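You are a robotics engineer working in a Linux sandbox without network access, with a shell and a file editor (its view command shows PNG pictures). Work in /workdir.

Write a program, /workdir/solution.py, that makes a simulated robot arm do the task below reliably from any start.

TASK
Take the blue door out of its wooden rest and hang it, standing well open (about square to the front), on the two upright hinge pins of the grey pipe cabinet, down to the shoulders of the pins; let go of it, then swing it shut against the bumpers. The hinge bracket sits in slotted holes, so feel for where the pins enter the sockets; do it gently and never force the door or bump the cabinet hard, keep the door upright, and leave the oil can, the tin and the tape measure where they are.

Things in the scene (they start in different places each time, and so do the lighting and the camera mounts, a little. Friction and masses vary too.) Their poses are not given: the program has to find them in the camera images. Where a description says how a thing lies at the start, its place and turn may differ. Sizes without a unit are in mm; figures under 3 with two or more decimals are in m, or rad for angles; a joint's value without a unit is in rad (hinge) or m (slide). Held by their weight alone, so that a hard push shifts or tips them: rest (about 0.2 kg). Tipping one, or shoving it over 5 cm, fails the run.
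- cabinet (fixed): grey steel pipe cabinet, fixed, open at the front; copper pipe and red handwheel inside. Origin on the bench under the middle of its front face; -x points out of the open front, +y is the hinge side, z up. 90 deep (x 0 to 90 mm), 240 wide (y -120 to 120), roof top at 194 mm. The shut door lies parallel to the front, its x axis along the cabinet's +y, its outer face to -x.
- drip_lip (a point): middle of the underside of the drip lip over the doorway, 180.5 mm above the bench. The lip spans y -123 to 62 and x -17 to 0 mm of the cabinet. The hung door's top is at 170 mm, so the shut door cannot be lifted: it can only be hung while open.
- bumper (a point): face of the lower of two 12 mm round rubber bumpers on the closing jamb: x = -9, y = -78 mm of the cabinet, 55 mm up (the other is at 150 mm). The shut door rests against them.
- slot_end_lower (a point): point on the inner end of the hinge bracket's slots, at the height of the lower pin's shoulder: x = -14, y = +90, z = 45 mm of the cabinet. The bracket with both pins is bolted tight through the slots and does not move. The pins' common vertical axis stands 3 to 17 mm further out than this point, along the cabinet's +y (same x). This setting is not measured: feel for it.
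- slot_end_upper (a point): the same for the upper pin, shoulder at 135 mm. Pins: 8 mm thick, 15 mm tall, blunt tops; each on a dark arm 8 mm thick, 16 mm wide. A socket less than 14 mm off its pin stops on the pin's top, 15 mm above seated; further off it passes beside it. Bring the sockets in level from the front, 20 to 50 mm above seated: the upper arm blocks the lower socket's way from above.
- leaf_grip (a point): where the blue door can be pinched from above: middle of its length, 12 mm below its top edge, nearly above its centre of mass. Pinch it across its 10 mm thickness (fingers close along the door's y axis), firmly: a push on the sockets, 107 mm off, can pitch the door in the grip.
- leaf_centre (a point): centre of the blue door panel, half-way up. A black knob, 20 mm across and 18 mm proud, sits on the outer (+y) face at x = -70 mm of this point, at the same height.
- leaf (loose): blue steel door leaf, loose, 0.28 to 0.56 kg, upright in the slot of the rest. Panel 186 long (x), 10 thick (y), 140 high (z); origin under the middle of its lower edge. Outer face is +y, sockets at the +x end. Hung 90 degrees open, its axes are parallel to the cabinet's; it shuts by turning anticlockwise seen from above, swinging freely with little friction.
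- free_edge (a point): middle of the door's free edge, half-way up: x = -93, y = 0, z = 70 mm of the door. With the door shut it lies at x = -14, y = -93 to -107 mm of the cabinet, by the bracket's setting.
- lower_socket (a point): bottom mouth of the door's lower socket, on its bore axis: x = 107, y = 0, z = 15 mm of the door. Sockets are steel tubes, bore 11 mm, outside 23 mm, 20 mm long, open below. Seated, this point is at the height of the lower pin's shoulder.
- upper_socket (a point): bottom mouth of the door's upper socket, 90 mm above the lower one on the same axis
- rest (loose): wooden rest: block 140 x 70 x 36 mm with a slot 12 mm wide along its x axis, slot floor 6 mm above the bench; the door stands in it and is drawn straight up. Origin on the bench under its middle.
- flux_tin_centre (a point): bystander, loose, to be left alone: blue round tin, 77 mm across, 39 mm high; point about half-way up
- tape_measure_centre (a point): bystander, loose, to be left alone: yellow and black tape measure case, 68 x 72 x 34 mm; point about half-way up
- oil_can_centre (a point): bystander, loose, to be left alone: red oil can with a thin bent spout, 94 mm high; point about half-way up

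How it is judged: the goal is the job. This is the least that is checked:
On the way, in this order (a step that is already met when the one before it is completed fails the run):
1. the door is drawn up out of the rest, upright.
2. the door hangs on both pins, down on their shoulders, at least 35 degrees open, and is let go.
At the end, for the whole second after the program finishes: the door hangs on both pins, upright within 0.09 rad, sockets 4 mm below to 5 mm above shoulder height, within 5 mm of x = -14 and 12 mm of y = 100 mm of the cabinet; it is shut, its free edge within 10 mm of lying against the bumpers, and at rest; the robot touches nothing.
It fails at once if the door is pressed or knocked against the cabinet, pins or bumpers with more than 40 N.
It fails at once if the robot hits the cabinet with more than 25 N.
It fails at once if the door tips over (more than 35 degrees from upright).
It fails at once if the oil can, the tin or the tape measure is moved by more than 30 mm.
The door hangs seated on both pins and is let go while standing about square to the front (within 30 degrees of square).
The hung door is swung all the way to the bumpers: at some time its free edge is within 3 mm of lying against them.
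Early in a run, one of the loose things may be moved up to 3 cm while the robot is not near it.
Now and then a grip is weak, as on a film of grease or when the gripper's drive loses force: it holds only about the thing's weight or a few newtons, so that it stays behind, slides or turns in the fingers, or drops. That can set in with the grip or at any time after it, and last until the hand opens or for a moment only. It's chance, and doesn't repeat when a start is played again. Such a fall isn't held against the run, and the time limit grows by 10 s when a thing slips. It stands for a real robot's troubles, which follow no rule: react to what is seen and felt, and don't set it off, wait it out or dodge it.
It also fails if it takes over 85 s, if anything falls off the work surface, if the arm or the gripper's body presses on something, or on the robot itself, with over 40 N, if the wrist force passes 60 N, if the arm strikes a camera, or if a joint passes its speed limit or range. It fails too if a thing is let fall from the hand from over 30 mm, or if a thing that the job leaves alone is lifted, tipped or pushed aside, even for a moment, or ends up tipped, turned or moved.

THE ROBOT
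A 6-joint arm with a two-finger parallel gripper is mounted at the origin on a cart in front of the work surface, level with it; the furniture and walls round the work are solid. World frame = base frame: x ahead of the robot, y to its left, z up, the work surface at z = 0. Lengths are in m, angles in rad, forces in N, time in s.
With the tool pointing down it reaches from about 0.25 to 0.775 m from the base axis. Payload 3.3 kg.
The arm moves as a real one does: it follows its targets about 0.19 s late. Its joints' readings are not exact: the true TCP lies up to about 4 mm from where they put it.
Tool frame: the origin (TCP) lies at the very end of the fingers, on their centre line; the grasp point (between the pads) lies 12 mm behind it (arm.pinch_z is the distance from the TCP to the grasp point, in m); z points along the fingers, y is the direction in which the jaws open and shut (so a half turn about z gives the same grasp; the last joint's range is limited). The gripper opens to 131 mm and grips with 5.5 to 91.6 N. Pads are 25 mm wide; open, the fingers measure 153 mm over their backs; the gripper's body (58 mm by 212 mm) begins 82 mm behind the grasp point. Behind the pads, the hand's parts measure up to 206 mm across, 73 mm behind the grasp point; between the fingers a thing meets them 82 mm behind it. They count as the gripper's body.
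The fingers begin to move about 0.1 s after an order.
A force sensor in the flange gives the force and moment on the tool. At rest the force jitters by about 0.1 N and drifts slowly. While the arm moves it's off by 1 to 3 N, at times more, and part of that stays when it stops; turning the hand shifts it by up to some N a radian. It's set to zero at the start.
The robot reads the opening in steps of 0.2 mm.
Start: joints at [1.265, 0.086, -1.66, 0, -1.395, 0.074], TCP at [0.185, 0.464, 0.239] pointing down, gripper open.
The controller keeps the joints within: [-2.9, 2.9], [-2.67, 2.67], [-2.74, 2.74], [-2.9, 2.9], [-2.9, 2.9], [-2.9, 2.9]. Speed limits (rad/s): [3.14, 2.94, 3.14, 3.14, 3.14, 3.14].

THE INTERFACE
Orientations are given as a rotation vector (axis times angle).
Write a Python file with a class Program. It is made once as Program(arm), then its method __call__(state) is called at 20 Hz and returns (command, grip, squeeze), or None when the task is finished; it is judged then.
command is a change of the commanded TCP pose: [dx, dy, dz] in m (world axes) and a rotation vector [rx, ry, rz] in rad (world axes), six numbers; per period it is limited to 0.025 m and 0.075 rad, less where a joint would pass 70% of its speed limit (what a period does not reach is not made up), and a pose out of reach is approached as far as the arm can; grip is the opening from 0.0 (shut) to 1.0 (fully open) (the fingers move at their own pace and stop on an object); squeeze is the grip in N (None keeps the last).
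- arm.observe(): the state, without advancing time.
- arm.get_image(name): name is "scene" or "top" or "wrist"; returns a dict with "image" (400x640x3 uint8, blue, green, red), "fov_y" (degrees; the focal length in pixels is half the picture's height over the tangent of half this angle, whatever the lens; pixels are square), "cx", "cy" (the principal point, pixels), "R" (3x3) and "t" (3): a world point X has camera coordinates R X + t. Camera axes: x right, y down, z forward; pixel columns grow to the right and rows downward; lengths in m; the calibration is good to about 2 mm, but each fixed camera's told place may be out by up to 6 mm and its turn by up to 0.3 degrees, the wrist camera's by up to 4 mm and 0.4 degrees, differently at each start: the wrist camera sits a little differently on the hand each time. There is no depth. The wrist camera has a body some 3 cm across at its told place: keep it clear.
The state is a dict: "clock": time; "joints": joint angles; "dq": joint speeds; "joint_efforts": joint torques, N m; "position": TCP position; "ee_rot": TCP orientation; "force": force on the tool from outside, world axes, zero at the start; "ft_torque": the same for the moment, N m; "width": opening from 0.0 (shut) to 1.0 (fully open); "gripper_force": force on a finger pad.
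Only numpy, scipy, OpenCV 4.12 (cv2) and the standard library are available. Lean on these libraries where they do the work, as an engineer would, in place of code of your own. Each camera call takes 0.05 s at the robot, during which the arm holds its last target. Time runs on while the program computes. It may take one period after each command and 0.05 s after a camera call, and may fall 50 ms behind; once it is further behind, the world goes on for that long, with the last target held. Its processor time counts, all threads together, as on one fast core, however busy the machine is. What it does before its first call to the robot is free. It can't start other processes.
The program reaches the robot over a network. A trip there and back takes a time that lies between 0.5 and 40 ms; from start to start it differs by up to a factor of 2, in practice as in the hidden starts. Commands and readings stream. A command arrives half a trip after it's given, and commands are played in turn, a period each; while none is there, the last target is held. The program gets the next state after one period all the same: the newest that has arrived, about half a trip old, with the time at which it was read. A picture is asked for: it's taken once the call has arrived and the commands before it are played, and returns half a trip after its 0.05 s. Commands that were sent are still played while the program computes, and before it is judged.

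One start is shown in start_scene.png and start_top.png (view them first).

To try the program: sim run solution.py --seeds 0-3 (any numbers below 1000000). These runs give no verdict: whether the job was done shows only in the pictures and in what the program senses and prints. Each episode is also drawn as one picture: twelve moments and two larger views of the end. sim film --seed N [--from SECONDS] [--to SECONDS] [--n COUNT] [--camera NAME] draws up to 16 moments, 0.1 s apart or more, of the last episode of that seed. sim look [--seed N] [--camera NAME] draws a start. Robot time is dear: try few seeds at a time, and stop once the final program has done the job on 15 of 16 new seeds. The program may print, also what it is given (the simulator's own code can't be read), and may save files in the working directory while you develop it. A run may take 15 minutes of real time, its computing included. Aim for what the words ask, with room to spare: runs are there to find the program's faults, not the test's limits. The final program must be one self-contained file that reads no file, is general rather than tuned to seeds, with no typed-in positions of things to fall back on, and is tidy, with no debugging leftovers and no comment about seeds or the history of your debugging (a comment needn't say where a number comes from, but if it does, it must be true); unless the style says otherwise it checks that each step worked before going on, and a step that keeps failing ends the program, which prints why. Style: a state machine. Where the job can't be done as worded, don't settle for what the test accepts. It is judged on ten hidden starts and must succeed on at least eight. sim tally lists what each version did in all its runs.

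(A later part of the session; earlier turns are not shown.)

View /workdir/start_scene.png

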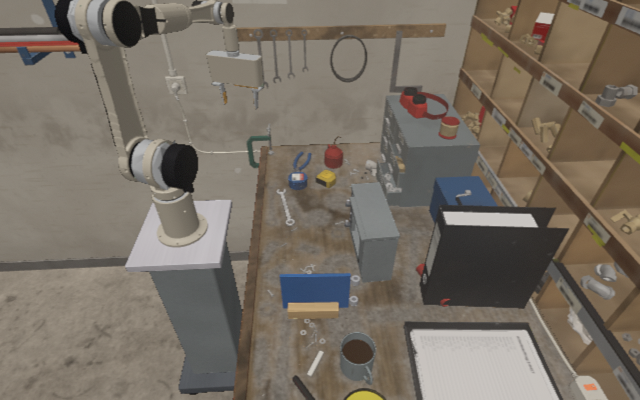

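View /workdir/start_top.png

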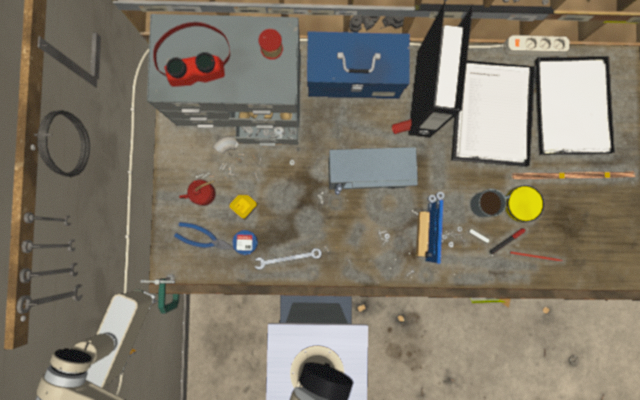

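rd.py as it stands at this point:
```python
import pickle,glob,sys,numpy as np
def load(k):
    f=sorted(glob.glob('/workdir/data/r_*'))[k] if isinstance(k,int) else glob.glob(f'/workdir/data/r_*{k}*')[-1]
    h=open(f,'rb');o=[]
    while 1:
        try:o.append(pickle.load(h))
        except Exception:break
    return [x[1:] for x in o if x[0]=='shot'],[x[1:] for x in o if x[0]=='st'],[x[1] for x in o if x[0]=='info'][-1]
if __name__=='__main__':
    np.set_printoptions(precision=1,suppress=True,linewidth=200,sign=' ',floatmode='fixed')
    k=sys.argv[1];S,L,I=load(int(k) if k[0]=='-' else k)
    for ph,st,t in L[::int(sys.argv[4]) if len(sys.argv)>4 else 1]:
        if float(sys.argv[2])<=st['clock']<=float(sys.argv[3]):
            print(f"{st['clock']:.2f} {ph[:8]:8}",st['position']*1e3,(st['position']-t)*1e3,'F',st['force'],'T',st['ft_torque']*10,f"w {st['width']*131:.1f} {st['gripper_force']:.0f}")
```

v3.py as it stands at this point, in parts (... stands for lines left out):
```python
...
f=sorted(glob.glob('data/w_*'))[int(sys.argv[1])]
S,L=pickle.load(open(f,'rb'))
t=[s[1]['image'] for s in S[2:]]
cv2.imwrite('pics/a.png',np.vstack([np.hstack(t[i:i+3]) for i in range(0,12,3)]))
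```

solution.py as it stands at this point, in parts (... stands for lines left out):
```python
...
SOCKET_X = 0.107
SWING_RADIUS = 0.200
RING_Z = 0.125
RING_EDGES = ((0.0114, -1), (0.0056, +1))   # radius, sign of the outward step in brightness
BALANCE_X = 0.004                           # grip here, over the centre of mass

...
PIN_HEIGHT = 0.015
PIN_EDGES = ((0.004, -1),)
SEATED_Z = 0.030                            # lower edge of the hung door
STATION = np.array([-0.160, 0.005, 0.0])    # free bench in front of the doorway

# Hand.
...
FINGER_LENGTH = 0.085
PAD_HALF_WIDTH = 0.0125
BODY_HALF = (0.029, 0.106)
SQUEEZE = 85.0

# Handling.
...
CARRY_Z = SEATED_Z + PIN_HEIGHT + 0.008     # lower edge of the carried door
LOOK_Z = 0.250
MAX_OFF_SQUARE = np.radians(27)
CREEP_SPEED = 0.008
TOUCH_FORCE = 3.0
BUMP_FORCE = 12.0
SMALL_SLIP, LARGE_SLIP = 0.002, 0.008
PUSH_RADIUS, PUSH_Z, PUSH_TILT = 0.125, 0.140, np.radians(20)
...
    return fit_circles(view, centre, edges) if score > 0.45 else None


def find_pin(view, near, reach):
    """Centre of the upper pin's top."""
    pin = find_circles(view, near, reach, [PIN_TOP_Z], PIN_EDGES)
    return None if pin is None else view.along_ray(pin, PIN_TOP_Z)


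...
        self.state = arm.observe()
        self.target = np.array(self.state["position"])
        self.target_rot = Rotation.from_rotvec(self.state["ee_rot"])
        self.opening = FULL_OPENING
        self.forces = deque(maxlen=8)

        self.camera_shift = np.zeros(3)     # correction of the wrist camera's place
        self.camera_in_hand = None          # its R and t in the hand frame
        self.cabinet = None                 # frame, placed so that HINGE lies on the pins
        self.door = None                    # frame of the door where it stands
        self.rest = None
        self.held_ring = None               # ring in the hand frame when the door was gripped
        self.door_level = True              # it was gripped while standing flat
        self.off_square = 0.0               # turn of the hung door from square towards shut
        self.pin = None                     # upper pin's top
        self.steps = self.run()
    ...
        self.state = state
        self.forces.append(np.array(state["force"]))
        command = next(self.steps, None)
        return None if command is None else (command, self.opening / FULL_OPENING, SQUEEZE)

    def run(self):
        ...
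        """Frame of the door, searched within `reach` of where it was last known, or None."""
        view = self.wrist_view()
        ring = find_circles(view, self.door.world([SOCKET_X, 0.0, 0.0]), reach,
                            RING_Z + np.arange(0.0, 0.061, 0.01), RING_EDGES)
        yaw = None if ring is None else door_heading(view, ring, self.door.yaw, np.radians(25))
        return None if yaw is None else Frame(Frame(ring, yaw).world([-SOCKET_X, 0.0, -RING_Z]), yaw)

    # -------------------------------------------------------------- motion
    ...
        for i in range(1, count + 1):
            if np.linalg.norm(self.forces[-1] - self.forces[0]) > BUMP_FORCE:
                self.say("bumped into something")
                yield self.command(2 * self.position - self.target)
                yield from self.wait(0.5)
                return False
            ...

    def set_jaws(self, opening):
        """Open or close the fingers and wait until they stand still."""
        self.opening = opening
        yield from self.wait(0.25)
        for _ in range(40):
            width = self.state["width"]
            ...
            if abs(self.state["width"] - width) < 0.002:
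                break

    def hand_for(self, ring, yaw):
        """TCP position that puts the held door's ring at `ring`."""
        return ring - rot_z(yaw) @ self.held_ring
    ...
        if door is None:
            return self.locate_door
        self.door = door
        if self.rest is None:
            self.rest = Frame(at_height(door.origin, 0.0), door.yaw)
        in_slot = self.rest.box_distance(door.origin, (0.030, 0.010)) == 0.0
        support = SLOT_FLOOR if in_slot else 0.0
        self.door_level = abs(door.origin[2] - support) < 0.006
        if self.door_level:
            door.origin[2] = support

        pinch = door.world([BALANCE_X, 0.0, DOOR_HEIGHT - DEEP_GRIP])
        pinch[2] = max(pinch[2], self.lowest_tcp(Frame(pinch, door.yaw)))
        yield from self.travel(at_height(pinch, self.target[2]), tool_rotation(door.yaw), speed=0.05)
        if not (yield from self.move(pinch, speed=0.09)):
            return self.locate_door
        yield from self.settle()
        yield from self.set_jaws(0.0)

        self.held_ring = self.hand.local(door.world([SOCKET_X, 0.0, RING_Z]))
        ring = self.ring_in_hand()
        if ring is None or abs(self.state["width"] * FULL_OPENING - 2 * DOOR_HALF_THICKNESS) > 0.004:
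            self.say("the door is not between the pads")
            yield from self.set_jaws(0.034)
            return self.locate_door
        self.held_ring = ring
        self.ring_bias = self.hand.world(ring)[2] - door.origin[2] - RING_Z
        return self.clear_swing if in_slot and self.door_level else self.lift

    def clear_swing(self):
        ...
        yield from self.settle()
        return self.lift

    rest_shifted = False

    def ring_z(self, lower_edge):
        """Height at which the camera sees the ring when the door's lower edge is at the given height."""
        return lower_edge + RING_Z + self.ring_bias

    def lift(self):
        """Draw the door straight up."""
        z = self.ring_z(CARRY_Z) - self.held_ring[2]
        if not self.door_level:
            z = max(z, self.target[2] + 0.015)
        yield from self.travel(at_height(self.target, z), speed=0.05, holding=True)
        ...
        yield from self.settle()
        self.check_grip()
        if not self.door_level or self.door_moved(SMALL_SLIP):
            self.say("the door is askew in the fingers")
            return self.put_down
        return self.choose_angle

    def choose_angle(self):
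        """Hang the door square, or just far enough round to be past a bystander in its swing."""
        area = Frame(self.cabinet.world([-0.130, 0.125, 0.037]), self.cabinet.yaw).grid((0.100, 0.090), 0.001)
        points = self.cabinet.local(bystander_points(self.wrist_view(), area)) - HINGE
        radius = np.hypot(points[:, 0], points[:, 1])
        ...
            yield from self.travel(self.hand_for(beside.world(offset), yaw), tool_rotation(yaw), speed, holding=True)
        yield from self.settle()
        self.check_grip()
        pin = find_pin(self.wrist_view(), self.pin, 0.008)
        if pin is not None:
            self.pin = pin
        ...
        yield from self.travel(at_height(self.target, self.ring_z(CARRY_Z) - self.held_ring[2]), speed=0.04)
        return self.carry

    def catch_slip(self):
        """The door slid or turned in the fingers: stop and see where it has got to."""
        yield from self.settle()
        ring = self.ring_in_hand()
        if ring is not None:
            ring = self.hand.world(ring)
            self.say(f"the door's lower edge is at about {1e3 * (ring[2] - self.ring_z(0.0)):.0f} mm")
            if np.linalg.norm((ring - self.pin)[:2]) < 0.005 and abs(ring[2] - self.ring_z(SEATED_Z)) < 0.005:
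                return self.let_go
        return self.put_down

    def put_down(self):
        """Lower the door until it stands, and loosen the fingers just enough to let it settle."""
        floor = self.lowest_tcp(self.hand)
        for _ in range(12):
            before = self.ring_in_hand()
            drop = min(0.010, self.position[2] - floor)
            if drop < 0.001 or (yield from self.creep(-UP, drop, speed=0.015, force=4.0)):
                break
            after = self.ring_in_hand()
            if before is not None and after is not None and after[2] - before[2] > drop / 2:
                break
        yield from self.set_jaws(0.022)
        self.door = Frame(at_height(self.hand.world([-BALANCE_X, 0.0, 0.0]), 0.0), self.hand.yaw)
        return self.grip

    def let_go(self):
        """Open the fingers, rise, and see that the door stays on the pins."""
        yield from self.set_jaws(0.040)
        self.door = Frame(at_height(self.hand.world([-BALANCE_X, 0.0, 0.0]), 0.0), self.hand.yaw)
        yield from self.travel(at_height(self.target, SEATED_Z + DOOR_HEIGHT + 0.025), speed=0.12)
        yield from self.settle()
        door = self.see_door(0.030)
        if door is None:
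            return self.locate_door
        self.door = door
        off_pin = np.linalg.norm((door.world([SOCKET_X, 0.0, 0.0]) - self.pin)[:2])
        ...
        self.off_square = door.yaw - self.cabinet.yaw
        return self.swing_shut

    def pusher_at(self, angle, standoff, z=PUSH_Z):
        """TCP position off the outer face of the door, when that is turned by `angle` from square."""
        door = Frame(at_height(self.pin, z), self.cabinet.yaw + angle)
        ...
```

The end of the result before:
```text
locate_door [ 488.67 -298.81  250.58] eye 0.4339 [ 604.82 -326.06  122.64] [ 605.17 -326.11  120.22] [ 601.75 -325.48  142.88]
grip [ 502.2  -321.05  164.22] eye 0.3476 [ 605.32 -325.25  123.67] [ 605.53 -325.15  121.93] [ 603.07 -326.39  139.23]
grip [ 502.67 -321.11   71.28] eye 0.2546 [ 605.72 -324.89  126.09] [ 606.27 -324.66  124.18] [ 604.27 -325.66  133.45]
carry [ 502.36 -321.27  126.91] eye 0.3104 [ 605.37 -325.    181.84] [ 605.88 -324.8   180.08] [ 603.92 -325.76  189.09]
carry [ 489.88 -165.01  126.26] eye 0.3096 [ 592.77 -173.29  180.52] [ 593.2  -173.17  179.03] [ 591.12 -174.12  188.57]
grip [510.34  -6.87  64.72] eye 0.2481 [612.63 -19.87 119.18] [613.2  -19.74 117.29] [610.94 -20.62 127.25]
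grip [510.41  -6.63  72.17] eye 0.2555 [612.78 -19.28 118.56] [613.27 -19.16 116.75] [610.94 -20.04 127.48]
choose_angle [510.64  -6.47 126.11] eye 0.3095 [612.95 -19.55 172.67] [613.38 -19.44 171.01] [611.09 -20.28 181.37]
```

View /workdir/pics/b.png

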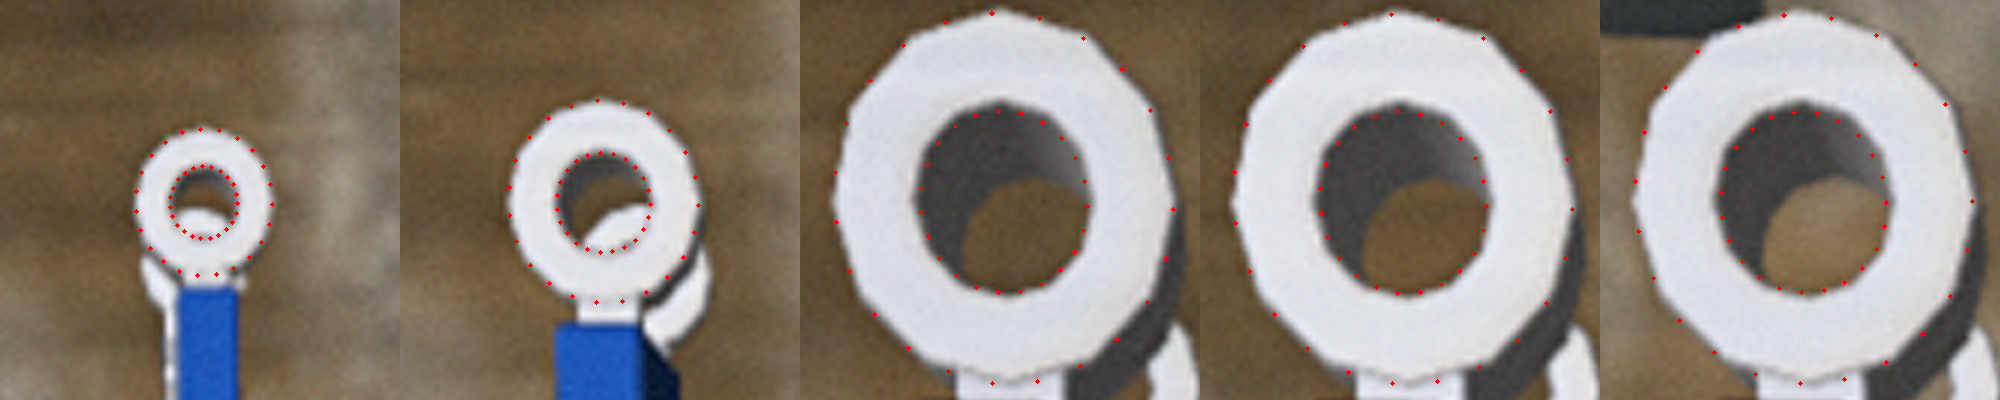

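```bash
cd /workdir; python3 - <<'E'
s=open('solution.py').read()
def R(a,b):
    global s
    assert s.count(a)==1,(s.count(a),a)
    s=s.replace(a,b)
def between(a,b,new):
    global s
    i=s.index(a);j=s.index(b,i); s=s[:i]+new+s[j:]
R("((0.0114, -1), (0.0056, +1))   # radius,","((0.01115, -1), (0.0059, +1))  # visible radius,")
R("[-0.160, 0.005, 0.0])    #","[-0.160, -0.015, 0.0])   #")
R("SQUEEZE = 85.0","LIGHT_SQUEEZE, FIRM_SQUEEZE = 10.0, 85.0")
R("self.opening / FULL_OPENING, SQUEEZE)","self.opening / FULL_OPENING, self.squeeze)")
R("self.opening = FULL_OPENING\n","self.opening, self.squeeze = FULL_OPENING, LIGHT_SQUEEZE\n")
R("CREEP_SPEED = 0.008","CREEP_SPEED = 0.006")
R("BUMP_FORCE = 12.0","BUMP_FORCE = 15.0")
R("self.command(2 * self.position - self.target)","self.command(self.position)")
R("        self.rest = None\n","        self.rest = None\n        self.rest_shifted = False\n        self.height_bias = 0.0              # heights seen by the wrist camera less true heights\n")
R("    rest_shifted = False\n\n","")
R('''def find_pin(view, near, reach):
    """Centre of the upper pin's top."""
    pin = find_circles(view, near, reach, [PIN_TOP_Z], PIN_EDGES)
    return None if pin is None else view.along_ray(pin, PIN_TOP_Z)''','''def find_pin(view, near, reach, z=PIN_TOP_Z):
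    """Centre of the upper pin's top, which is at height z."""
    pin = find_circles(view, near, reach, [z], PIN_EDGES)
    return None if pin is None else view.along_ray(pin, z)''')
R("self.pin, 0.008)","self.pin, 0.008, PIN_TOP_Z + self.height_bias)")
R("[-SOCKET_X, 0.0, -RING_Z]), yaw)","[-SOCKET_X, 0.0, -self.ring_z(0.0)]), yaw)")
between("    def ring_z(","    def lift(","")
R('''    def hand_for(self''','''    def ring_z(self, lower_edge):
        """Height at which the camera sees the ring when the door's lower edge is at the given height."""
        return lower_edge + RING_Z + self.height_bias

    def is_hung(self, ring):
        return np.linalg.norm((ring - self.pin)[:2]) < 0.007 and abs(ring[2] - self.ring_z(SEATED_Z)) < 0.007

    def hand_for(self''')
R("RING_Z + np.arange(0.0, 0.061, 0.01)","self.ring_z(np.arange(0.0, 0.061, 0.01))")
between("        if self.rest is None:\n","        pinch = door","""        if self.rest is None:
            self.rest = Frame(at_height(door.origin, 0.0), door.yaw)
            self.height_bias = door.origin[2] - SLOT_FLOOR
            door.origin[2] = SLOT_FLOOR
        if self.is_hung(door.world([SOCKET_X, 0.0, self.ring_z(0.0)])):
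            return self.let_go
        in_slot = self.rest.box_distance(door.origin, (0.030, 0.010)) == 0.0
        support = SLOT_FLOOR if in_slot else 0.0
        self.door_level = abs(door.origin[2] - support) < 0.004
        if self.door_level:
            door.origin[2] = support

""")
R("""        yield from self.set_jaws(0.0)

        self.held_ring = self.hand.local(door.world([SOCKET_X, 0.0, RING_Z]))""","""        yield from self.set_jaws(0.0)
        self.squeeze = FIRM_SQUEEZE
        yield from self.wait(0.25)

        self.held_ring = self.hand.local(door.world([SOCKET_X, 0.0, self.ring_z(0.0)]))""")
R("        self.ring_bias = self.hand.world(ring)[2] - door.origin[2] - RING_Z\n","        if self.door_level:\n            self.height_bias = self.hand.world(ring)[2] - support - RING_Z\n")
R("        self.opening = opening\n","        self.opening, self.squeeze = opening, LIGHT_SQUEEZE\n")
R('''        """Draw the door straight up."""
''','''        """Draw the door straight up, first from under the hinge arms if it has slid down there."""
        ring = self.hand.world(self.held_ring)
        if np.linalg.norm((ring - self.pin)[:2]) < 0.028 and ring[2] < self.ring_z(SEATED_Z - 0.012):
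            yield from self.travel(self.target + rot_z(self.cabinet.yaw) @ [-0.030, 0.0, 0.0], speed=0.03)
''')
R("""            self.say("the door is askew in the fingers")
""","""            self.say("the door may be askew in the fingers")
            if self.door_level:
                yield from self.travel(self.target - (CARRY_Z - 0.020) * UP, speed=0.06)
                yield from self.settle()
""")
R("Frame(self.cabinet.world([-0.130, 0.125, 0.037]), self.cabinet.yaw).grid((0.100, 0.090), 0.001)","Frame(self.cabinet.world([-0.130, 0.115, 0.037]), self.cabinet.yaw).grid((0.100, 0.088), 0.001)")
between("    def catch_slip","    def pusher_at",'''    def catch_slip(self):
        """The door slid or turned in the fingers: stop, and see whether it has dropped onto the pins."""
        yield from self.settle()
        ring = self.ring_in_hand()
        return self.let_go if ring is not None and self.is_hung(self.hand.world(ring)) else self.put_down

    def put_down(self):
        """Lower the door until it stands, and loosen the fingers just enough to let it settle."""
        ring = self.ring_in_hand()
        height = CARRY_Z if ring is None else self.hand.world(ring)[2] - self.ring_z(0.0)
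        self.say(f"its lower edge is at about {1e3 * height:.0f} mm")
        drop = min(height + 0.005, self.position[2] - self.lowest_tcp(self.hand))
        if height > 0.003 and drop > 0.001:
            yield from self.creep(-UP, drop, speed=0.010)
        yield from self.set_jaws(0.022)
        self.door = Frame(self.hand.world([-BALANCE_X, 0.0, 0.0]), self.hand.yaw)
        return self.grip

    def let_go(self):
        """Open the fingers, rise, and see that the door stays on the pins."""
        yield from self.set_jaws(0.034)
        self.door = Frame(self.hand.world([-BALANCE_X, 0.0, 0.0]), self.hand.yaw)
        yield from self.travel(at_height(self.target, SEATED_Z + DOOR_HEIGHT + 0.025), speed=0.10)
        yield from self.settle()
        door = self.see_door(0.030)
        if door is None:
            return self.locate_door
        self.door = door
        if not self.is_hung(door.world([SOCKET_X, 0.0, self.ring_z(0.0)])):
            self.say("the door is not seated")
            return self.grip
        self.off_square = door.yaw - self.cabinet.yaw
        return self.swing_shut

''')
open('solution.py','w').write(s)
E
sed -i 's/s.ring_bias/s.height_bias/' dev.py; sim run dev.py --seeds 2-3
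```

```text
seed 2: ran (40.65 s, 0.12 s of it while the program computed)
  peaks (forces smoothed over 0.04 s; joint_speed as a share of its limit): {'wrist_N': 10.43, 'joint_speed': 0.32}
  printed:
    /workdir/data/r_1799222811.41_1540.pkl
      0.0 s  survey
      0.0 s  locate_hinge
      2.8 s  locate_door
          door (array([ 496.9, -320.5,    3.6]), np.float64(-2.8))
      5.7 s  grip
          door (array([ 497.8, -322.2,    1.9]), np.float64(-1.8))
      8.5 s  clear_swing
      8.5 s  lift
     10.1 s  carry
     13.3 s  choose_angle
     13.3 s  offer_up
          pin change [ 1.6 -0.4 -4.6] bias -4.6 held [103.8  -0.   47.8] shift 0.0012
     15.8 s  feel_for_pins
     23.5 s  touch at -0.7 mm above seated
     23.7 s  let_go
          door (array([560.1,  81.2,  28.3]), np.float64(-6.8))
     25.6 s  swing_shut
     32.5 s  press_home
     38.3 s  bumpers felt: True; gap seen: -1.6 mm
     39.4 s  done: the door is hung and shut
seed 3: ran (39.73 s, 0.18 s of it while the program computed)
  peaks (forces smoothed over 0.04 s; joint_speed as a share of its limit): {'wrist_N': 9.03, 'joint_speed': 0.33}
  printed:
    /workdir/data/r_1799222811.30_1541.pkl
      0.0 s  survey
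      0.0 s  locate_hinge
      2.8 s  locate_door
          door (array([ 453.4, -348.1,   -0. ]), np.float64(-12.7))
      5.6 s  grip
          door (array([ 453.3, -349.6,    2.3]), np.float64(-11.9))
      8.5 s  clear_swing
      8.5 s  lift
     10.0 s  carry
     12.6 s  choose_angle
     12.6 s  offer_up
          pin change [ 1.8 -0.9 -2.4] bias -2.4 held [103.8   0.   50. ] shift 0.0005
     15.2 s  feel_for_pins
     23.0 s  touch at -0.8 mm above seated
     23.2 s  let_go
          door (array([518.4,  39.1,  29.8]), np.float64(4.0))
     25.2 s  swing_shut
     32.1 s  press_home
     37.4 s  bumpers felt: True; gap seen: -1.6 mm
     38.4 s  done: the door is hung and shut
seed 2 drawn, picture: /workdir/pics/film_31_2.png
seed 3 drawn, picture: /workdir/pics/film_31_3.png
2 run
```

View /workdir/pics/film_31_2.png

```bash
cd /workdir; python3 rd.py 1540 15.6 24.2 3; python3 rd.py 1540 26 37.5 3; cat > v4.py <<'E'
import rd,cv2,numpy as np,sys
k=sys.argv[1];sh,L,I=rd.load(int(k) if k[0]=='-' else k)
t0,t1=map(float,sys.argv[2:4])
w=[x for x in sh if x[1]=='wrist' and t0<=x[3]['clock']<=t1]
w=[w[i] for i in np.unique(np.linspace(0,len(w)-1,9).round().astype(int))]
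ims=[cv2.putText(x[2]['image'].copy(),f"{x[0]} {x[3]['clock']:.1f}",(5,380),0,.7,(0,255,255),2) for x in w]
ims+=[0*ims[0]]*(-len(ims)%3)
cv2.imwrite('pics/a.png',np.vstack([np.hstack(ims[i:i+3]) for i in range(0,len(ims),3)]))
E
python3 v4.py 1540 15.7 40
```

View /workdir/pics/a.png

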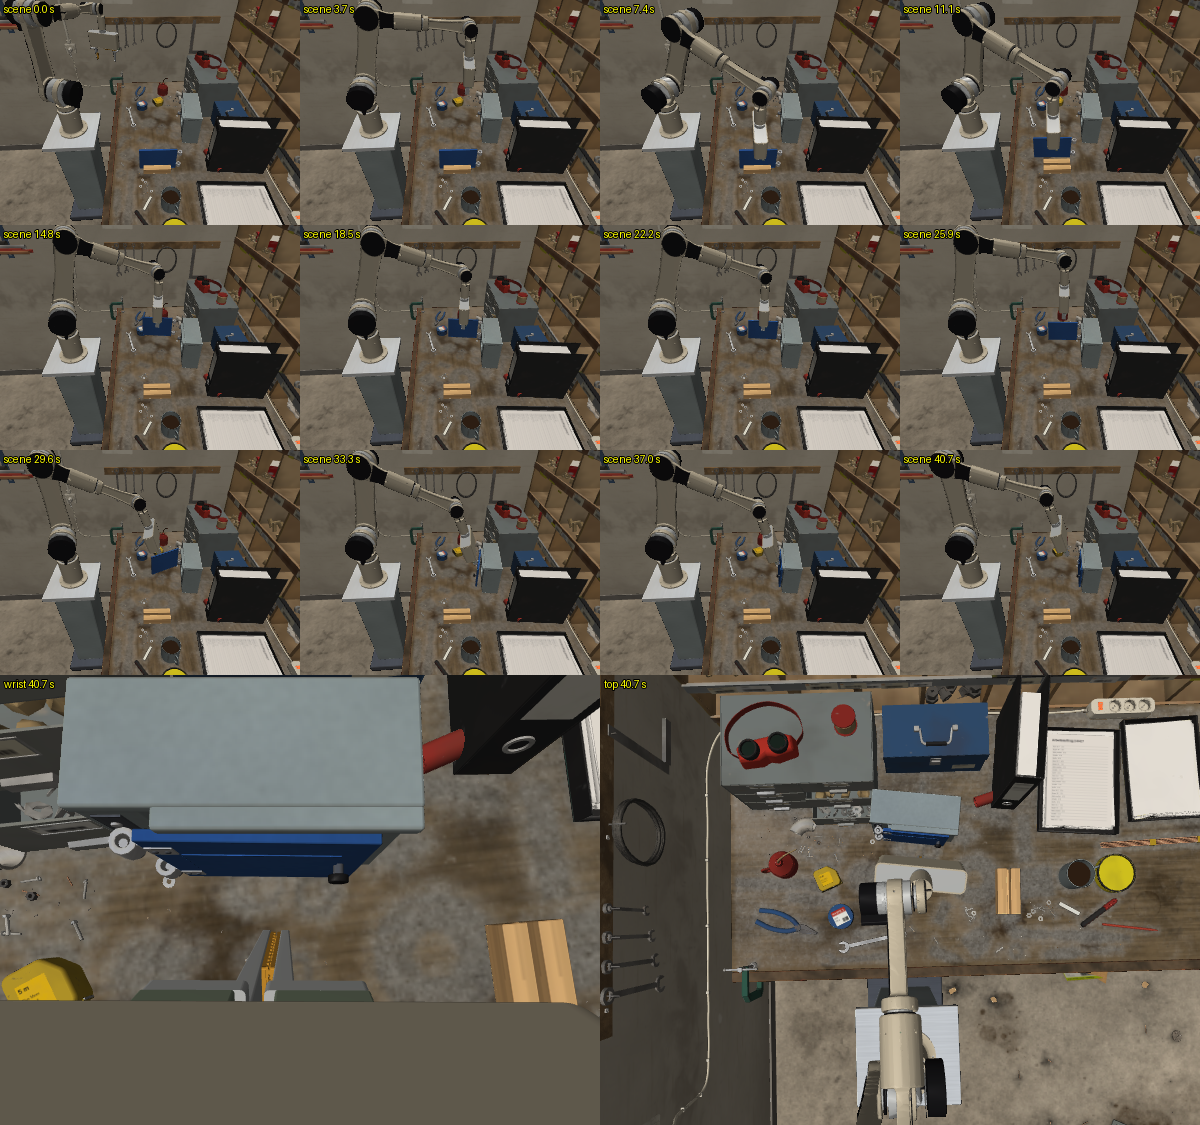

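```text
15.62 offer_up [ 553.5  105.7  125.8] [-1.4  1.0  0.1] F [-2.1 -1.5 -4.7] T [-0.0 -0.2 -0.3] w 9.6 85
15.77 offer_up [ 554.5  105.1  126.0] [-0.4  0.4  0.3] F [-2.4 -0.8 -4.8] T [ 0.2  0.1 -0.2] w 9.6 85
16.02 feel_for [ 554.9  104.9  126.2] [-1.2  3.0  0.5] F [-2.8 -0.8 -4.6] T [ 0.1  0.2 -0.4] w 9.6 85
16.23 feel_for [ 555.9  102.8  126.1] [-3.2  7.5  0.5] F [-2.1 -1.4 -4.7] T [ 0.5  0.3 -0.4] w 9.6 85
16.43 feel_for [ 558.9   96.3  126.1] [-3.6  8.4  0.5] F [-2.0 -0.6 -5.2] T [-0.1 -0.2 -0.2] w 9.6 85
16.58 feel_for [ 561.2   91.1  126.1] [-3.8  8.8  0.4] F [-2.6 -0.7 -5.0] T [ 0.3  0.2 -0.4] w 9.6 85
16.78 feel_for [ 564.3   84.5  126.0] [-1.4  3.5  0.4] F [-2.9 -2.1 -5.4] T [ 0.1 -0.0 -0.4] w 9.6 85
16.93 feel_for [ 565.4   82.0  126.0] [-0.3  1.0  0.4] F [-2.6 -2.0 -4.3] T [-0.0  0.1 -0.2] w 9.6 85
17.08 feel_for [ 565.6   81.4  126.1] [-0.0  0.4  0.7] F [-2.3 -1.1 -5.3] T [ 0.2  0.2 -0.4] w 9.6 85
17.23 feel_for [ 565.6   81.3  126.0] [ 0.0  0.6  3.6] F [-2.2 -1.1 -5.4] T [ 0.2  0.1 -0.3] w 9.6 85
17.38 feel_for [ 565.4   81.1  125.1] [-0.2  0.4  3.8] F [-2.6 -0.8 -5.0] T [ 0.2  0.1 -0.3] w 9.6 85
17.53 feel_for [ 566.6   81.1  123.9] [ 1.0  0.5  2.7] F [-1.6 -1.0 -5.4] T [ 0.1 -0.2 -0.4] w 9.6 85
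17.68 feel_for [ 566.5   81.0  122.9] [ 0.9  0.4  1.7] F [-2.2 -1.4 -5.3] T [ 0.2  0.3 -0.3] w 9.6 85
17.83 feel_for [ 566.0   80.8  122.1] [ 0.3  0.2  0.9] F [-2.2 -1.1 -4.8] T [ 0.1  0.2 -0.3] w 9.6 85
17.98 feel_for [ 565.9   80.8  121.9] [ 0.5  0.1  1.0] F [-2.3 -1.1 -4.7] T [ 0.1  0.0 -0.3] w 9.6 85
18.13 feel_for [ 565.7   80.8  121.5] [ 0.4  0.0  0.8] F [-2.1 -1.0 -4.5] T [ 0.1  0.2 -0.3] w 9.6 85
18.28 feel_for [ 565.5   80.7  121.2] [ 0.1 -0.0  0.4] F [-1.8 -0.8 -4.0] T [ 0.0  0.1 -0.2] w 9.6 85
18.43 feel_for [ 565.4   80.7  121.1] [ 0.1 -0.0  0.3] F [-1.9 -0.8 -3.9] T [ 0.1  0.3 -0.2] w 9.6 85
18.58 feel_for [ 565.4   80.7  121.1] [-0.0 -0.2 -0.1] F [-2.1 -0.8 -4.0] T [ 0.1  0.1 -0.5] w 9.6 85
18.73 feel_for [ 565.4   80.7  121.1] [-0.0 -0.3 -0.2] F [-1.9 -0.7 -4.2] T [ 0.0  0.1 -0.3] w 9.6 85
18.88 feel_for [ 565.4   80.7  121.1] [-0.1 -0.3 -0.2] F [-1.9 -0.7 -4.2] T [ 0.0  0.4 -0.2] w 9.6 85
19.03 feel_for [ 565.4   80.7  121.1] [-0.1 -0.3 -0.2] F [-2.0 -0.6 -4.0] T [-0.2  0.2 -0.2] w 9.6 85
19.18 feel_for [ 565.4   80.7  121.1] [-0.2 -0.5 -0.6] F [-2.1 -0.6 -4.3] T [-0.0 -0.0 -0.3] w 9.6 85
19.33 feel_for [ 565.4   80.7  121.1] [-0.2 -0.6 -0.7] F [-2.0 -0.6 -4.2] T [-0.0  0.2 -0.3] w 9.6 85
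19.48 feel_for [ 565.4   80.7  121.1] [-0.2 -0.6 -0.7] F [-2.1 -0.5 -4.3] T [ 0.0  0.2 -0.2] w 9.6 85
19.63 feel_for [ 565.6   80.8  121.5] [-0.1 -0.5 -0.4] F [-2.3 -0.9 -4.2] T [ 0.0  0.2 -0.3] w 9.6 85
19.89 feel_for [ 565.9   80.8  122.0] [ 0.2 -0.5  0.8] F [-2.3 -1.0 -4.8] T [ 0.2  0.3 -0.3] w 9.6 85
20.04 feel_for [ 565.8   81.2  122.1] [ 0.1 -0.1  1.7] F [-2.1 -1.0 -5.1] T [ 0.2  0.2 -0.3] w 9.6 85
20.19 feel_for [ 565.8   81.4  122.1] [ 0.1  0.1  2.6] F [-2.3 -1.2 -5.4] T [ 0.2  0.1 -0.4] w 9.6 85
20.34 feel_for [ 565.7   81.5  121.6] [-0.0  0.2  3.0] F [-2.2 -1.7 -5.2] T [ 0.2  0.1 -0.2] w 9.6 85
20.49 feel_for [ 566.3   81.6  120.7] [ 0.6  0.3  3.1] F [-1.8 -0.9 -5.2] T [ 0.3  0.0 -0.3] w 9.6 85
20.64 feel_for [ 566.9   81.7  119.9] [ 1.2  0.4  3.1] F [-1.9 -1.2 -5.0] T [ 0.3 -0.1 -0.3] w 9.6 85
20.79 feel_for [ 566.2   81.6  118.2] [ 0.5  0.3  2.3] F [-2.2 -0.9 -5.2] T [ 0.1  0.2 -0.3] w 9.6 85
20.94 feel_for [ 565.9   81.5  117.0] [ 0.3  0.2  2.0] F [-2.4 -1.4 -4.9] T [ 0.2  0.3 -0.4] w 9.6 85
21.09 feel_for [ 565.9   81.5  116.0] [ 0.2  0.2  1.9] F [-1.8 -0.4 -5.1] T [ 0.2  0.2 -0.2] w 9.6 85
21.24 feel_for [ 565.8   81.5  115.0] [ 0.1  0.2  1.8] F [-2.5 -0.6 -4.9] T [ 0.3  0.0 -0.3] w 9.6 85
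21.39 feel_for [ 565.8   81.5  114.1] [ 0.1  0.2  1.8] F [-2.0 -1.1 -5.1] T [ 0.2  0.2 -0.2] w 9.6 85
21.54 feel_for [ 565.8   81.5  113.2] [ 0.1  0.2  1.8] F [-2.0 -1.0 -4.8] T [ 0.1  0.2 -0.2] w 9.6 85
21.69 feel_for [ 565.8   81.5  112.3] [ 0.1  0.2  1.8] F [-2.0 -1.4 -4.2] T [-0.1  0.2 -0.2] w 9.6 85
21.84 feel_for [ 565.8   81.5  111.4] [ 0.1  0.2  1.8] F [-1.6 -2.0 -4.9] T [ 0.2  0.1 -0.3] w 9.6 85
21.99 feel_for [ 565.8   81.5  110.5] [ 0.1  0.2  1.8] F [-1.5 -2.3 -4.8] T [ 0.1  0.3 -0.1] w 9.6 85
22.14 feel_for [ 565.8   81.5  109.6] [ 0.1  0.2  1.8] F [-1.9 -1.7 -4.4] T [ 0.1  0.3 -0.1] w 9.6 85
22.29 feel_for [ 565.8   81.5  108.7] [ 0.1  0.2  1.8] F [-1.8 -1.2 -4.3] T [ 0.0  0.2 -0.1] w 9.6 85
22.44 feel_for [ 565.8   81.5  107.8] [ 0.1  0.2  1.8] F [-2.3 -2.4 -4.8] T [ 0.2  0.2 -0.3] w 9.6 85
22.59 feel_for [ 565.8   81.5  106.9] [ 0.1  0.2  1.8] F [-2.2 -2.6 -5.1] T [ 0.3  0.1 -0.3] w 9.6 85
22.74 feel_for [ 565.8   81.5  106.0] [ 0.1  0.2  1.8] F [-2.3 -2.3 -4.4] T [ 0.2  0.1 -0.3] w 9.6 85
22.89 feel_for [ 565.8   81.5  105.1] [ 0.1  0.2  1.8] F [-2.3 -1.9 -4.4] T [ 0.1  0.3 -0.2] w 9.6 85
23.04 feel_for [ 565.8   81.5  104.2] [ 0.1  0.2  1.8] F [-2.3 -1.3 -4.3] T [ 0.0  0.2 -0.3] w 9.6 85
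23.19 feel_for [ 565.8   81.5  103.3] [ 0.1  0.2  1.8] F [-2.3 -1.8 -4.1] T [-0.0  0.2 -0.3] w 9.6 85
23.34 feel_for [ 565.8   81.5  102.4] [ 0.1  0.2  1.8] F [-2.7 -1.2 -2.8] T [-0.2 -0.6 -0.6] w 9.6 85
23.49 feel_for [ 566.2   81.6  102.0] [ 0.6  0.3 -0.1] F [-3.3 -1.9  0.0] T [-0.6 -2.3 -0.5] w 9.6 85
23.64 feel_for [ 566.3   81.6  101.9] [ 0.6  0.3 -0.2] F [-3.4 -1.7  0.3] T [-0.6 -2.6 -0.5] w 9.6 85
23.84 let_go   [ 566.3   81.6  101.9] [ 0.6  0.3 -0.2] F [-2.8 -1.8 -2.4] T [-0.1 -0.8 -0.2] w 10.0 10
23.99 let_go   [ 566.3   81.6  101.9] [ 0.6  0.3 -0.2] F [-2.8 -1.4  1.0] T [ 0.0 -0.1 -0.4] w 30.7 0
24.14 let_go   [ 566.3   81.6  101.9] [ 0.6  0.3 -0.2] F [-2.5 -1.3  1.4] T [-0.0 -0.1 -0.3] w 33.8 0
26.14 swing_sh [ 558.1  105.5  196.6] [  8.6 -19.5   1.6] F [-3.3 -0.8 -0.5] T [ 0.6  2.7 -0.2] w 0.6 0
26.29 swing_sh [ 550.8  118.7  197.8] [ 1.3 -6.3 12.8] F [-4.2 -1.0 -1.5] T [ 1.4  4.5 -0.2] w 0.6 0
26.44 swing_sh [ 550.0  124.7  193.9] [ 0.6 -0.3 30.1] F [-2.1 -1.3  1.0] T [ 1.0  4.1 -0.3] w 0.6 0
26.59 swing_sh [ 551.2  125.8  179.8] [  1.7   0.8  35.0] F [-2.7 -1.6  0.6] T [ 0.6  4.2 -0.4] w 0.6 0
26.74 swing_sh [ 550.8  125.5  159.3] [  1.4   1.5  19.3] F [-2.5 -1.6 -0.2] T [ 0.7  4.4 -0.3] w 0.6 0
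26.89 swing_sh [ 549.3  125.0  144.9] [ 1.0  9.6  4.9] F [-1.9 -1.9 -0.9] T [ 0.7  4.5 -0.3] w 0.6 0
27.04 swing_sh [ 548.7  121.5  140.7] [ 0.8  9.4  0.7] F [-2.5 -0.8  0.2] T [ 0.9  4.2  0.0] w 0.6 0
27.19 swing_sh [ 547.9  114.6  139.0] [ 0.2  3.2 -1.0] F [-2.0 -1.6 -0.9] T [ 0.5  4.4 -0.3] w 0.6 0
27.34 swing_sh [ 548.0  112.4  140.1] [ 0.9  2.5  0.1] F [-3.1 -1.0 -0.3] T [ 0.9  4.2 -0.3] w 0.6 0
27.49 swing_sh [ 547.6  111.0  140.4] [ 1.2  3.3  0.4] F [-2.0 -1.6 -0.4] T [ 0.8  4.3 -0.2] w 0.6 0
27.64 swing_sh [ 546.9  109.0  140.4] [ 1.4  4.3  0.4] F [-2.1 -1.2  0.0] T [ 0.7  4.4 -0.2] w 0.6 0
27.79 swing_sh [ 546.1  106.4  140.4] [ 1.6  5.3  0.4] F [-1.8 -1.0 -0.0] T [ 0.7  4.2 -0.3] w 0.6 0
27.94 swing_sh [ 545.1  103.1  140.4] [ 1.7  6.3  0.4] F [-2.6 -0.4 -0.6] T [ 0.7  4.3 -0.3] w 0.6 0
28.09 swing_sh [ 544.1   99.2  140.5] [ 1.7  7.2  0.5] F [-2.2 -0.6 -0.5] T [ 0.9  4.2 -0.2] w 0.6 0
28.24 swing_sh [ 543.0   94.6  140.4] [ 1.6  8.1  0.4] F [-1.9 -1.2  0.1] T [ 0.6  4.4 -0.4] w 0.6 0
28.39 swing_sh [ 542.1   89.5  140.4] [ 1.3  8.9  0.4] F [-2.0 -1.1  0.4] T [ 0.7  4.2 -0.2] w 0.6 0
28.54 swing_sh [ 541.3   83.8  140.4] [ 1.0  9.7  0.4] F [-1.6 -0.8  0.0] T [ 0.9  4.1 -0.2] w 0.6 0
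28.69 swing_sh [ 540.7   77.6  140.5] [  0.5  10.3   0.5] F [-1.1 -1.4 -0.1] T [ 0.9  4.2 -0.0] w 0.6 0
28.84 swing_sh [ 540.4   71.0  140.5] [  0.0  10.9   0.5] F [-1.8 -0.7  0.5] T [ 0.8  4.1 -0.2] w 0.6 0
28.99 swing_sh [ 540.4   64.0  140.4] [-0.6 11.3  0.4] F [-1.8 -0.6  0.7] T [ 0.9  4.1 -0.2] w 0.6 0
29.14 swing_sh [ 540.9   56.7  140.4] [-1.3 11.7  0.4] F [-2.2 -1.5  0.4] T [ 0.9  4.2 -0.2] w 0.6 0
29.29 swing_sh [ 541.7   49.2  140.3] [-2.2 11.9  0.3] F [-3.0 -1.1 -0.2] T [ 1.1  4.0 -0.2] w 0.6 0
29.44 swing_sh [ 542.3   41.3  139.9] [-3.7 11.8 -0.1] F [-2.4 -1.1  1.4] T [ 0.8  4.3 -0.2] w 0.6 0
29.59 swing_sh [ 543.1   33.4  139.7] [-5.6 11.6 -0.3] F [-2.5 -1.1 -0.3] T [ 1.1  4.6 -0.3] w 0.6 0
29.74 swing_sh [ 546.8   25.9  141.4] [-5.1 11.7  1.4] F [-3.4 -0.5  0.5] T [ 0.7  4.5 -0.3] w 0.6 0
29.89 swing_sh [ 550.3   18.4  140.9] [-5.3 11.5  0.9] F [-3.6 -1.4 -0.8] T [ 1.0  4.0 -0.3] w 0.6 0
30.04 swing_sh [ 553.7   11.0  140.5] [-6.0 11.1  0.5] F [-2.4 -1.6 -0.3] T [ 0.9  4.3 -0.3] w 0.6 0
30.19 swing_sh [ 557.7    3.8  140.4] [-6.5 10.6  0.4] F [-3.1 -0.7 -0.6] T [ 0.9  4.2 -0.2] w 0.6 0
30.34 swing_sh [562.0  -3.0 140.4] [-7.0 10.1  0.4] F [-2.3 -1.1  0.3] T [ 0.7  4.4 -0.2] w 0.6 0
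30.49 swing_sh [566.6  -9.5 140.4] [-7.4  9.4  0.4] F [-2.9 -1.6 -0.2] T [ 1.0  4.2 -0.3] w 0.6 0
30.64 swing_sh [571.5 -15.6 140.4] [-7.7  8.7  0.4] F [-3.0 -1.6 -0.1] T [ 1.0  4.3 -0.2] w 0.6 0
30.79 swing_sh [576.8 -21.2 140.5] [-7.7  7.9  0.5] F [-2.8 -1.0 -0.6] T [ 1.0  4.3 -0.1] w 0.6 0
30.94 swing_sh [582.2 -26.3 140.5] [-7.6  7.2  0.5] F [-2.8 -1.9  0.1] T [ 1.0  4.3 -0.2] w 0.6 0
31.09 swing_sh [587.8 -30.8 140.7] [-7.2  6.5  0.7] F [-3.0 -1.3  0.0] T [ 1.1  4.3 -0.3] w 0.6 0
31.24 swing_sh [593.4 -34.9 140.8] [-6.6  5.7  0.8] F [-2.5 -2.0 -0.2] T [ 0.9  4.3 -0.1] w 0.6 0
31.39 swing_sh [598.3 -38.5 140.7] [-6.5  4.9  0.7] F [-2.6 -0.6 -0.1] T [ 0.9  4.3 -0.2] w 0.6 0
31.54 swing_sh [602.7 -41.6 140.6] [-6.4  4.2  0.6] F [-3.5 -1.1 -1.1] T [ 1.0  4.2 -0.3] w 0.6 0
31.69 swing_sh [607.1 -44.3 140.5] [-5.9  3.5  0.5] F [-3.2 -1.2  0.2] T [ 0.9  4.3 -0.3] w 0.6 0
31.84 swing_sh [611.1 -46.5 140.5] [-5.3  2.9  0.5] F [-2.6 -0.6 -0.8] T [ 1.0  4.4 -0.3] w 0.6 0
31.99 swing_sh [614.8 -48.3 140.4] [-4.5  2.3  0.4] F [-2.8 -1.0 -0.9] T [ 0.9  4.3 -0.3] w 0.6 0
32.14 swing_sh [617.9 -49.7 140.4] [-3.6  1.8  0.4] F [-2.5 -1.0 -0.4] T [ 1.0  4.4 -0.2] w 0.6 0
32.29 swing_sh [620.3 -50.8 140.4] [-2.6  1.3  0.4] F [-2.2 -0.9 -0.3] T [ 0.9  4.4 -0.2] w 0.6 0
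32.44 swing_sh [622.1 -51.5 140.4] [-1.4  0.8  0.4] F [-3.5 -1.0 -0.2] T [ 0.9  4.3 -0.4] w 0.6 0
32.59 press_ho [623.2 -51.9 140.4] [-0.9  0.5  0.4] F [-3.7 -1.7  0.0] T [ 0.9  4.3 -0.2] w 0.6 0
32.74 press_ho [623.8 -52.1 140.4] [-1.6  0.5  0.4] F [-3.7 -1.4  0.1] T [ 1.1  4.4 -0.4] w 0.6 0
32.89 press_ho [624.9 -52.3 140.5] [-0.7  0.3  0.5] F [-3.3 -1.1 -0.2] T [ 0.5  4.4 -0.5] w 0.6 0
33.04 press_ho [625.6 -52.4 140.4] [-0.0  0.2  0.4] F [-3.0 -1.1  0.4] T [ 0.5  4.4 -0.3] w 0.6 0
33.19 press_ho [625.7 -52.4 140.4] [-0.5  0.3  0.4] F [-3.0 -1.3  0.1] T [ 0.5  4.4 -0.3] w 0.6 0
33.34 press_ho [626.0 -52.4 140.5] [-1.1  0.4  0.5] F [-3.2 -1.1  0.2] T [ 0.5  4.6 -0.6] w 0.6 0
33.49 press_ho [626.8 -52.3 140.5] [-1.2  0.5  0.5] F [-3.2 -1.1 -0.2] T [ 0.6  4.7 -0.4] w 0.6 0
33.64 press_ho [627.7 -52.6 140.4] [-1.2  0.3  0.4] F [-3.2 -0.9  0.2] T [ 0.7  4.4 -0.4] w 0.6 0
33.79 press_ho [628.5 -52.8 140.4] [-1.2  0.3  0.4] F [-3.0 -1.2  0.5] T [ 0.6  4.5 -0.4] w 0.6 0
33.94 press_ho [629.4 -52.9 140.4] [-1.3  0.3  0.4] F [-2.6 -2.3 -0.5] T [ 0.5  4.5 -0.4] w 0.6 0
34.09 press_ho [630.3 -53.0 140.4] [-1.3  0.4  0.4] F [-2.2 -1.4 -0.0] T [ 0.6  4.6 -0.2] w 0.6 0
34.24 press_ho [631.2 -53.1 140.4] [-1.3  0.4  0.4] F [-2.3 -2.0 -0.5] T [ 0.6  4.5 -0.5] w 0.6 0
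34.39 press_ho [632.1 -53.2 140.4] [-1.3  0.4  0.4] F [-2.6 -1.3 -0.6] T [ 0.7  4.6 -0.3] w 0.6 0
34.54 press_ho [633.0 -53.3 140.4] [-1.2  0.4  0.4] F [-2.6 -1.3 -0.6] T [ 0.6  4.6 -0.3] w 0.6 0
34.69 press_ho [633.8 -53.4 140.4] [-1.3  0.4  0.4] F [-2.8 -1.1 -1.0] T [ 0.6  4.4 -0.4] w 0.6 0
34.84 press_ho [634.7 -53.5 140.4] [-1.2  0.4  0.4] F [-3.2 -1.8 -0.3] T [ 0.5  4.4 -0.4] w 0.6 0
34.99 press_ho [635.6 -53.6 140.4] [-1.2  0.4  0.4] F [-3.5 -1.3 -0.1] T [ 0.5  4.5 -0.6] w 0.6 0
35.14 press_ho [636.5 -53.7 140.4] [-1.3  0.4  0.4] F [-3.2 -1.6 -0.7] T [ 0.7  4.4 -0.3] w 0.6 0
35.29 press_ho [637.4 -53.8 140.4] [-1.2  0.4  0.4] F [-2.7 -1.5 -0.2] T [ 0.5  4.5 -0.4] w 0.6 0
35.44 press_ho [638.3 -54.0 140.4] [-1.3  0.4  0.4] F [-2.8 -1.6 -0.2] T [ 0.6  4.5 -0.4] w 0.6 0
35.59 press_ho [639.2 -54.1 140.4] [-1.2  0.4  0.4] F [-2.9 -1.8 -0.5] T [ 0.7  4.3 -0.3] w 0.6 0
35.74 press_ho [640.1 -54.2 140.4] [-1.3  0.4  0.4] F [-2.3 -1.2 -0.7] T [ 0.5  5.0 -0.5] w 0.6 0
35.89 press_ho [640.4 -54.3 140.2] [-1.8  0.4  0.2] F [-6.9 -0.5  2.9] T [ 1.9 11.8 -0.2] w 0.6 3
36.04 press_ho [640.6 -54.3 140.2] [ 0.1  0.2  0.2] F [-10.5   0.3   5.4] T [ 2.7 16.6 -0.2] w 0.6 4
36.19 press_ho [640.5 -54.3 140.1] [ 0.1  0.2  0.1] F [-10.6   0.2   5.6] T [ 2.5 16.8 -0.0] w 0.6 4
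36.34 press_ho [640.5 -54.3 140.1] [ 0.3  0.2  0.1] F [-10.6   0.2   5.4] T [ 2.7 16.7 -0.1] w 0.6 4
36.49 press_ho [640.5 -54.3 140.1] [ 1.1  0.1  0.1] F [-10.7   0.3   5.4] T [ 2.6 16.6 -0.1] w 0.6 4
36.64 press_ho [640.5 -54.3 140.1] [ 2.3 -0.1  0.1] F [-10.6   0.2   5.2] T [ 2.6 17.0 -0.2] w 0.6 4
36.79 press_ho [640.2 -54.3 139.8] [ 3.2 -0.3 -0.2] F [-2.6 -0.4  0.8] T [ 1.3  5.7 -0.1] w 0.6 1
36.94 press_ho [637.7 -54.2 139.0] [ 1.8 -0.4 -1.0] F [-2.1 -1.3 -0.4] T [ 0.8  4.4 -0.2] w 0.6 0
37.09 press_ho [636.4 -54.2 139.8] [ 0.9 -0.4 -0.2] F [-1.6 -1.1 -0.0] T [ 0.7  4.3 -0.2] w 0.6 0
37.24 press_ho [635.7 -54.2 140.4] [ 6.4 -1.1  0.4] F [-1.7 -0.7 -0.3] T [ 0.6  4.2 -0.1] w 0.6 0
37.39 press_ho [632.3 -54.1 140.1] [17.7 -3.0  0.1] F [-1.7  0.2 -0.1] T [ 0.6  3.8 -0.1] w 0.6 0
```

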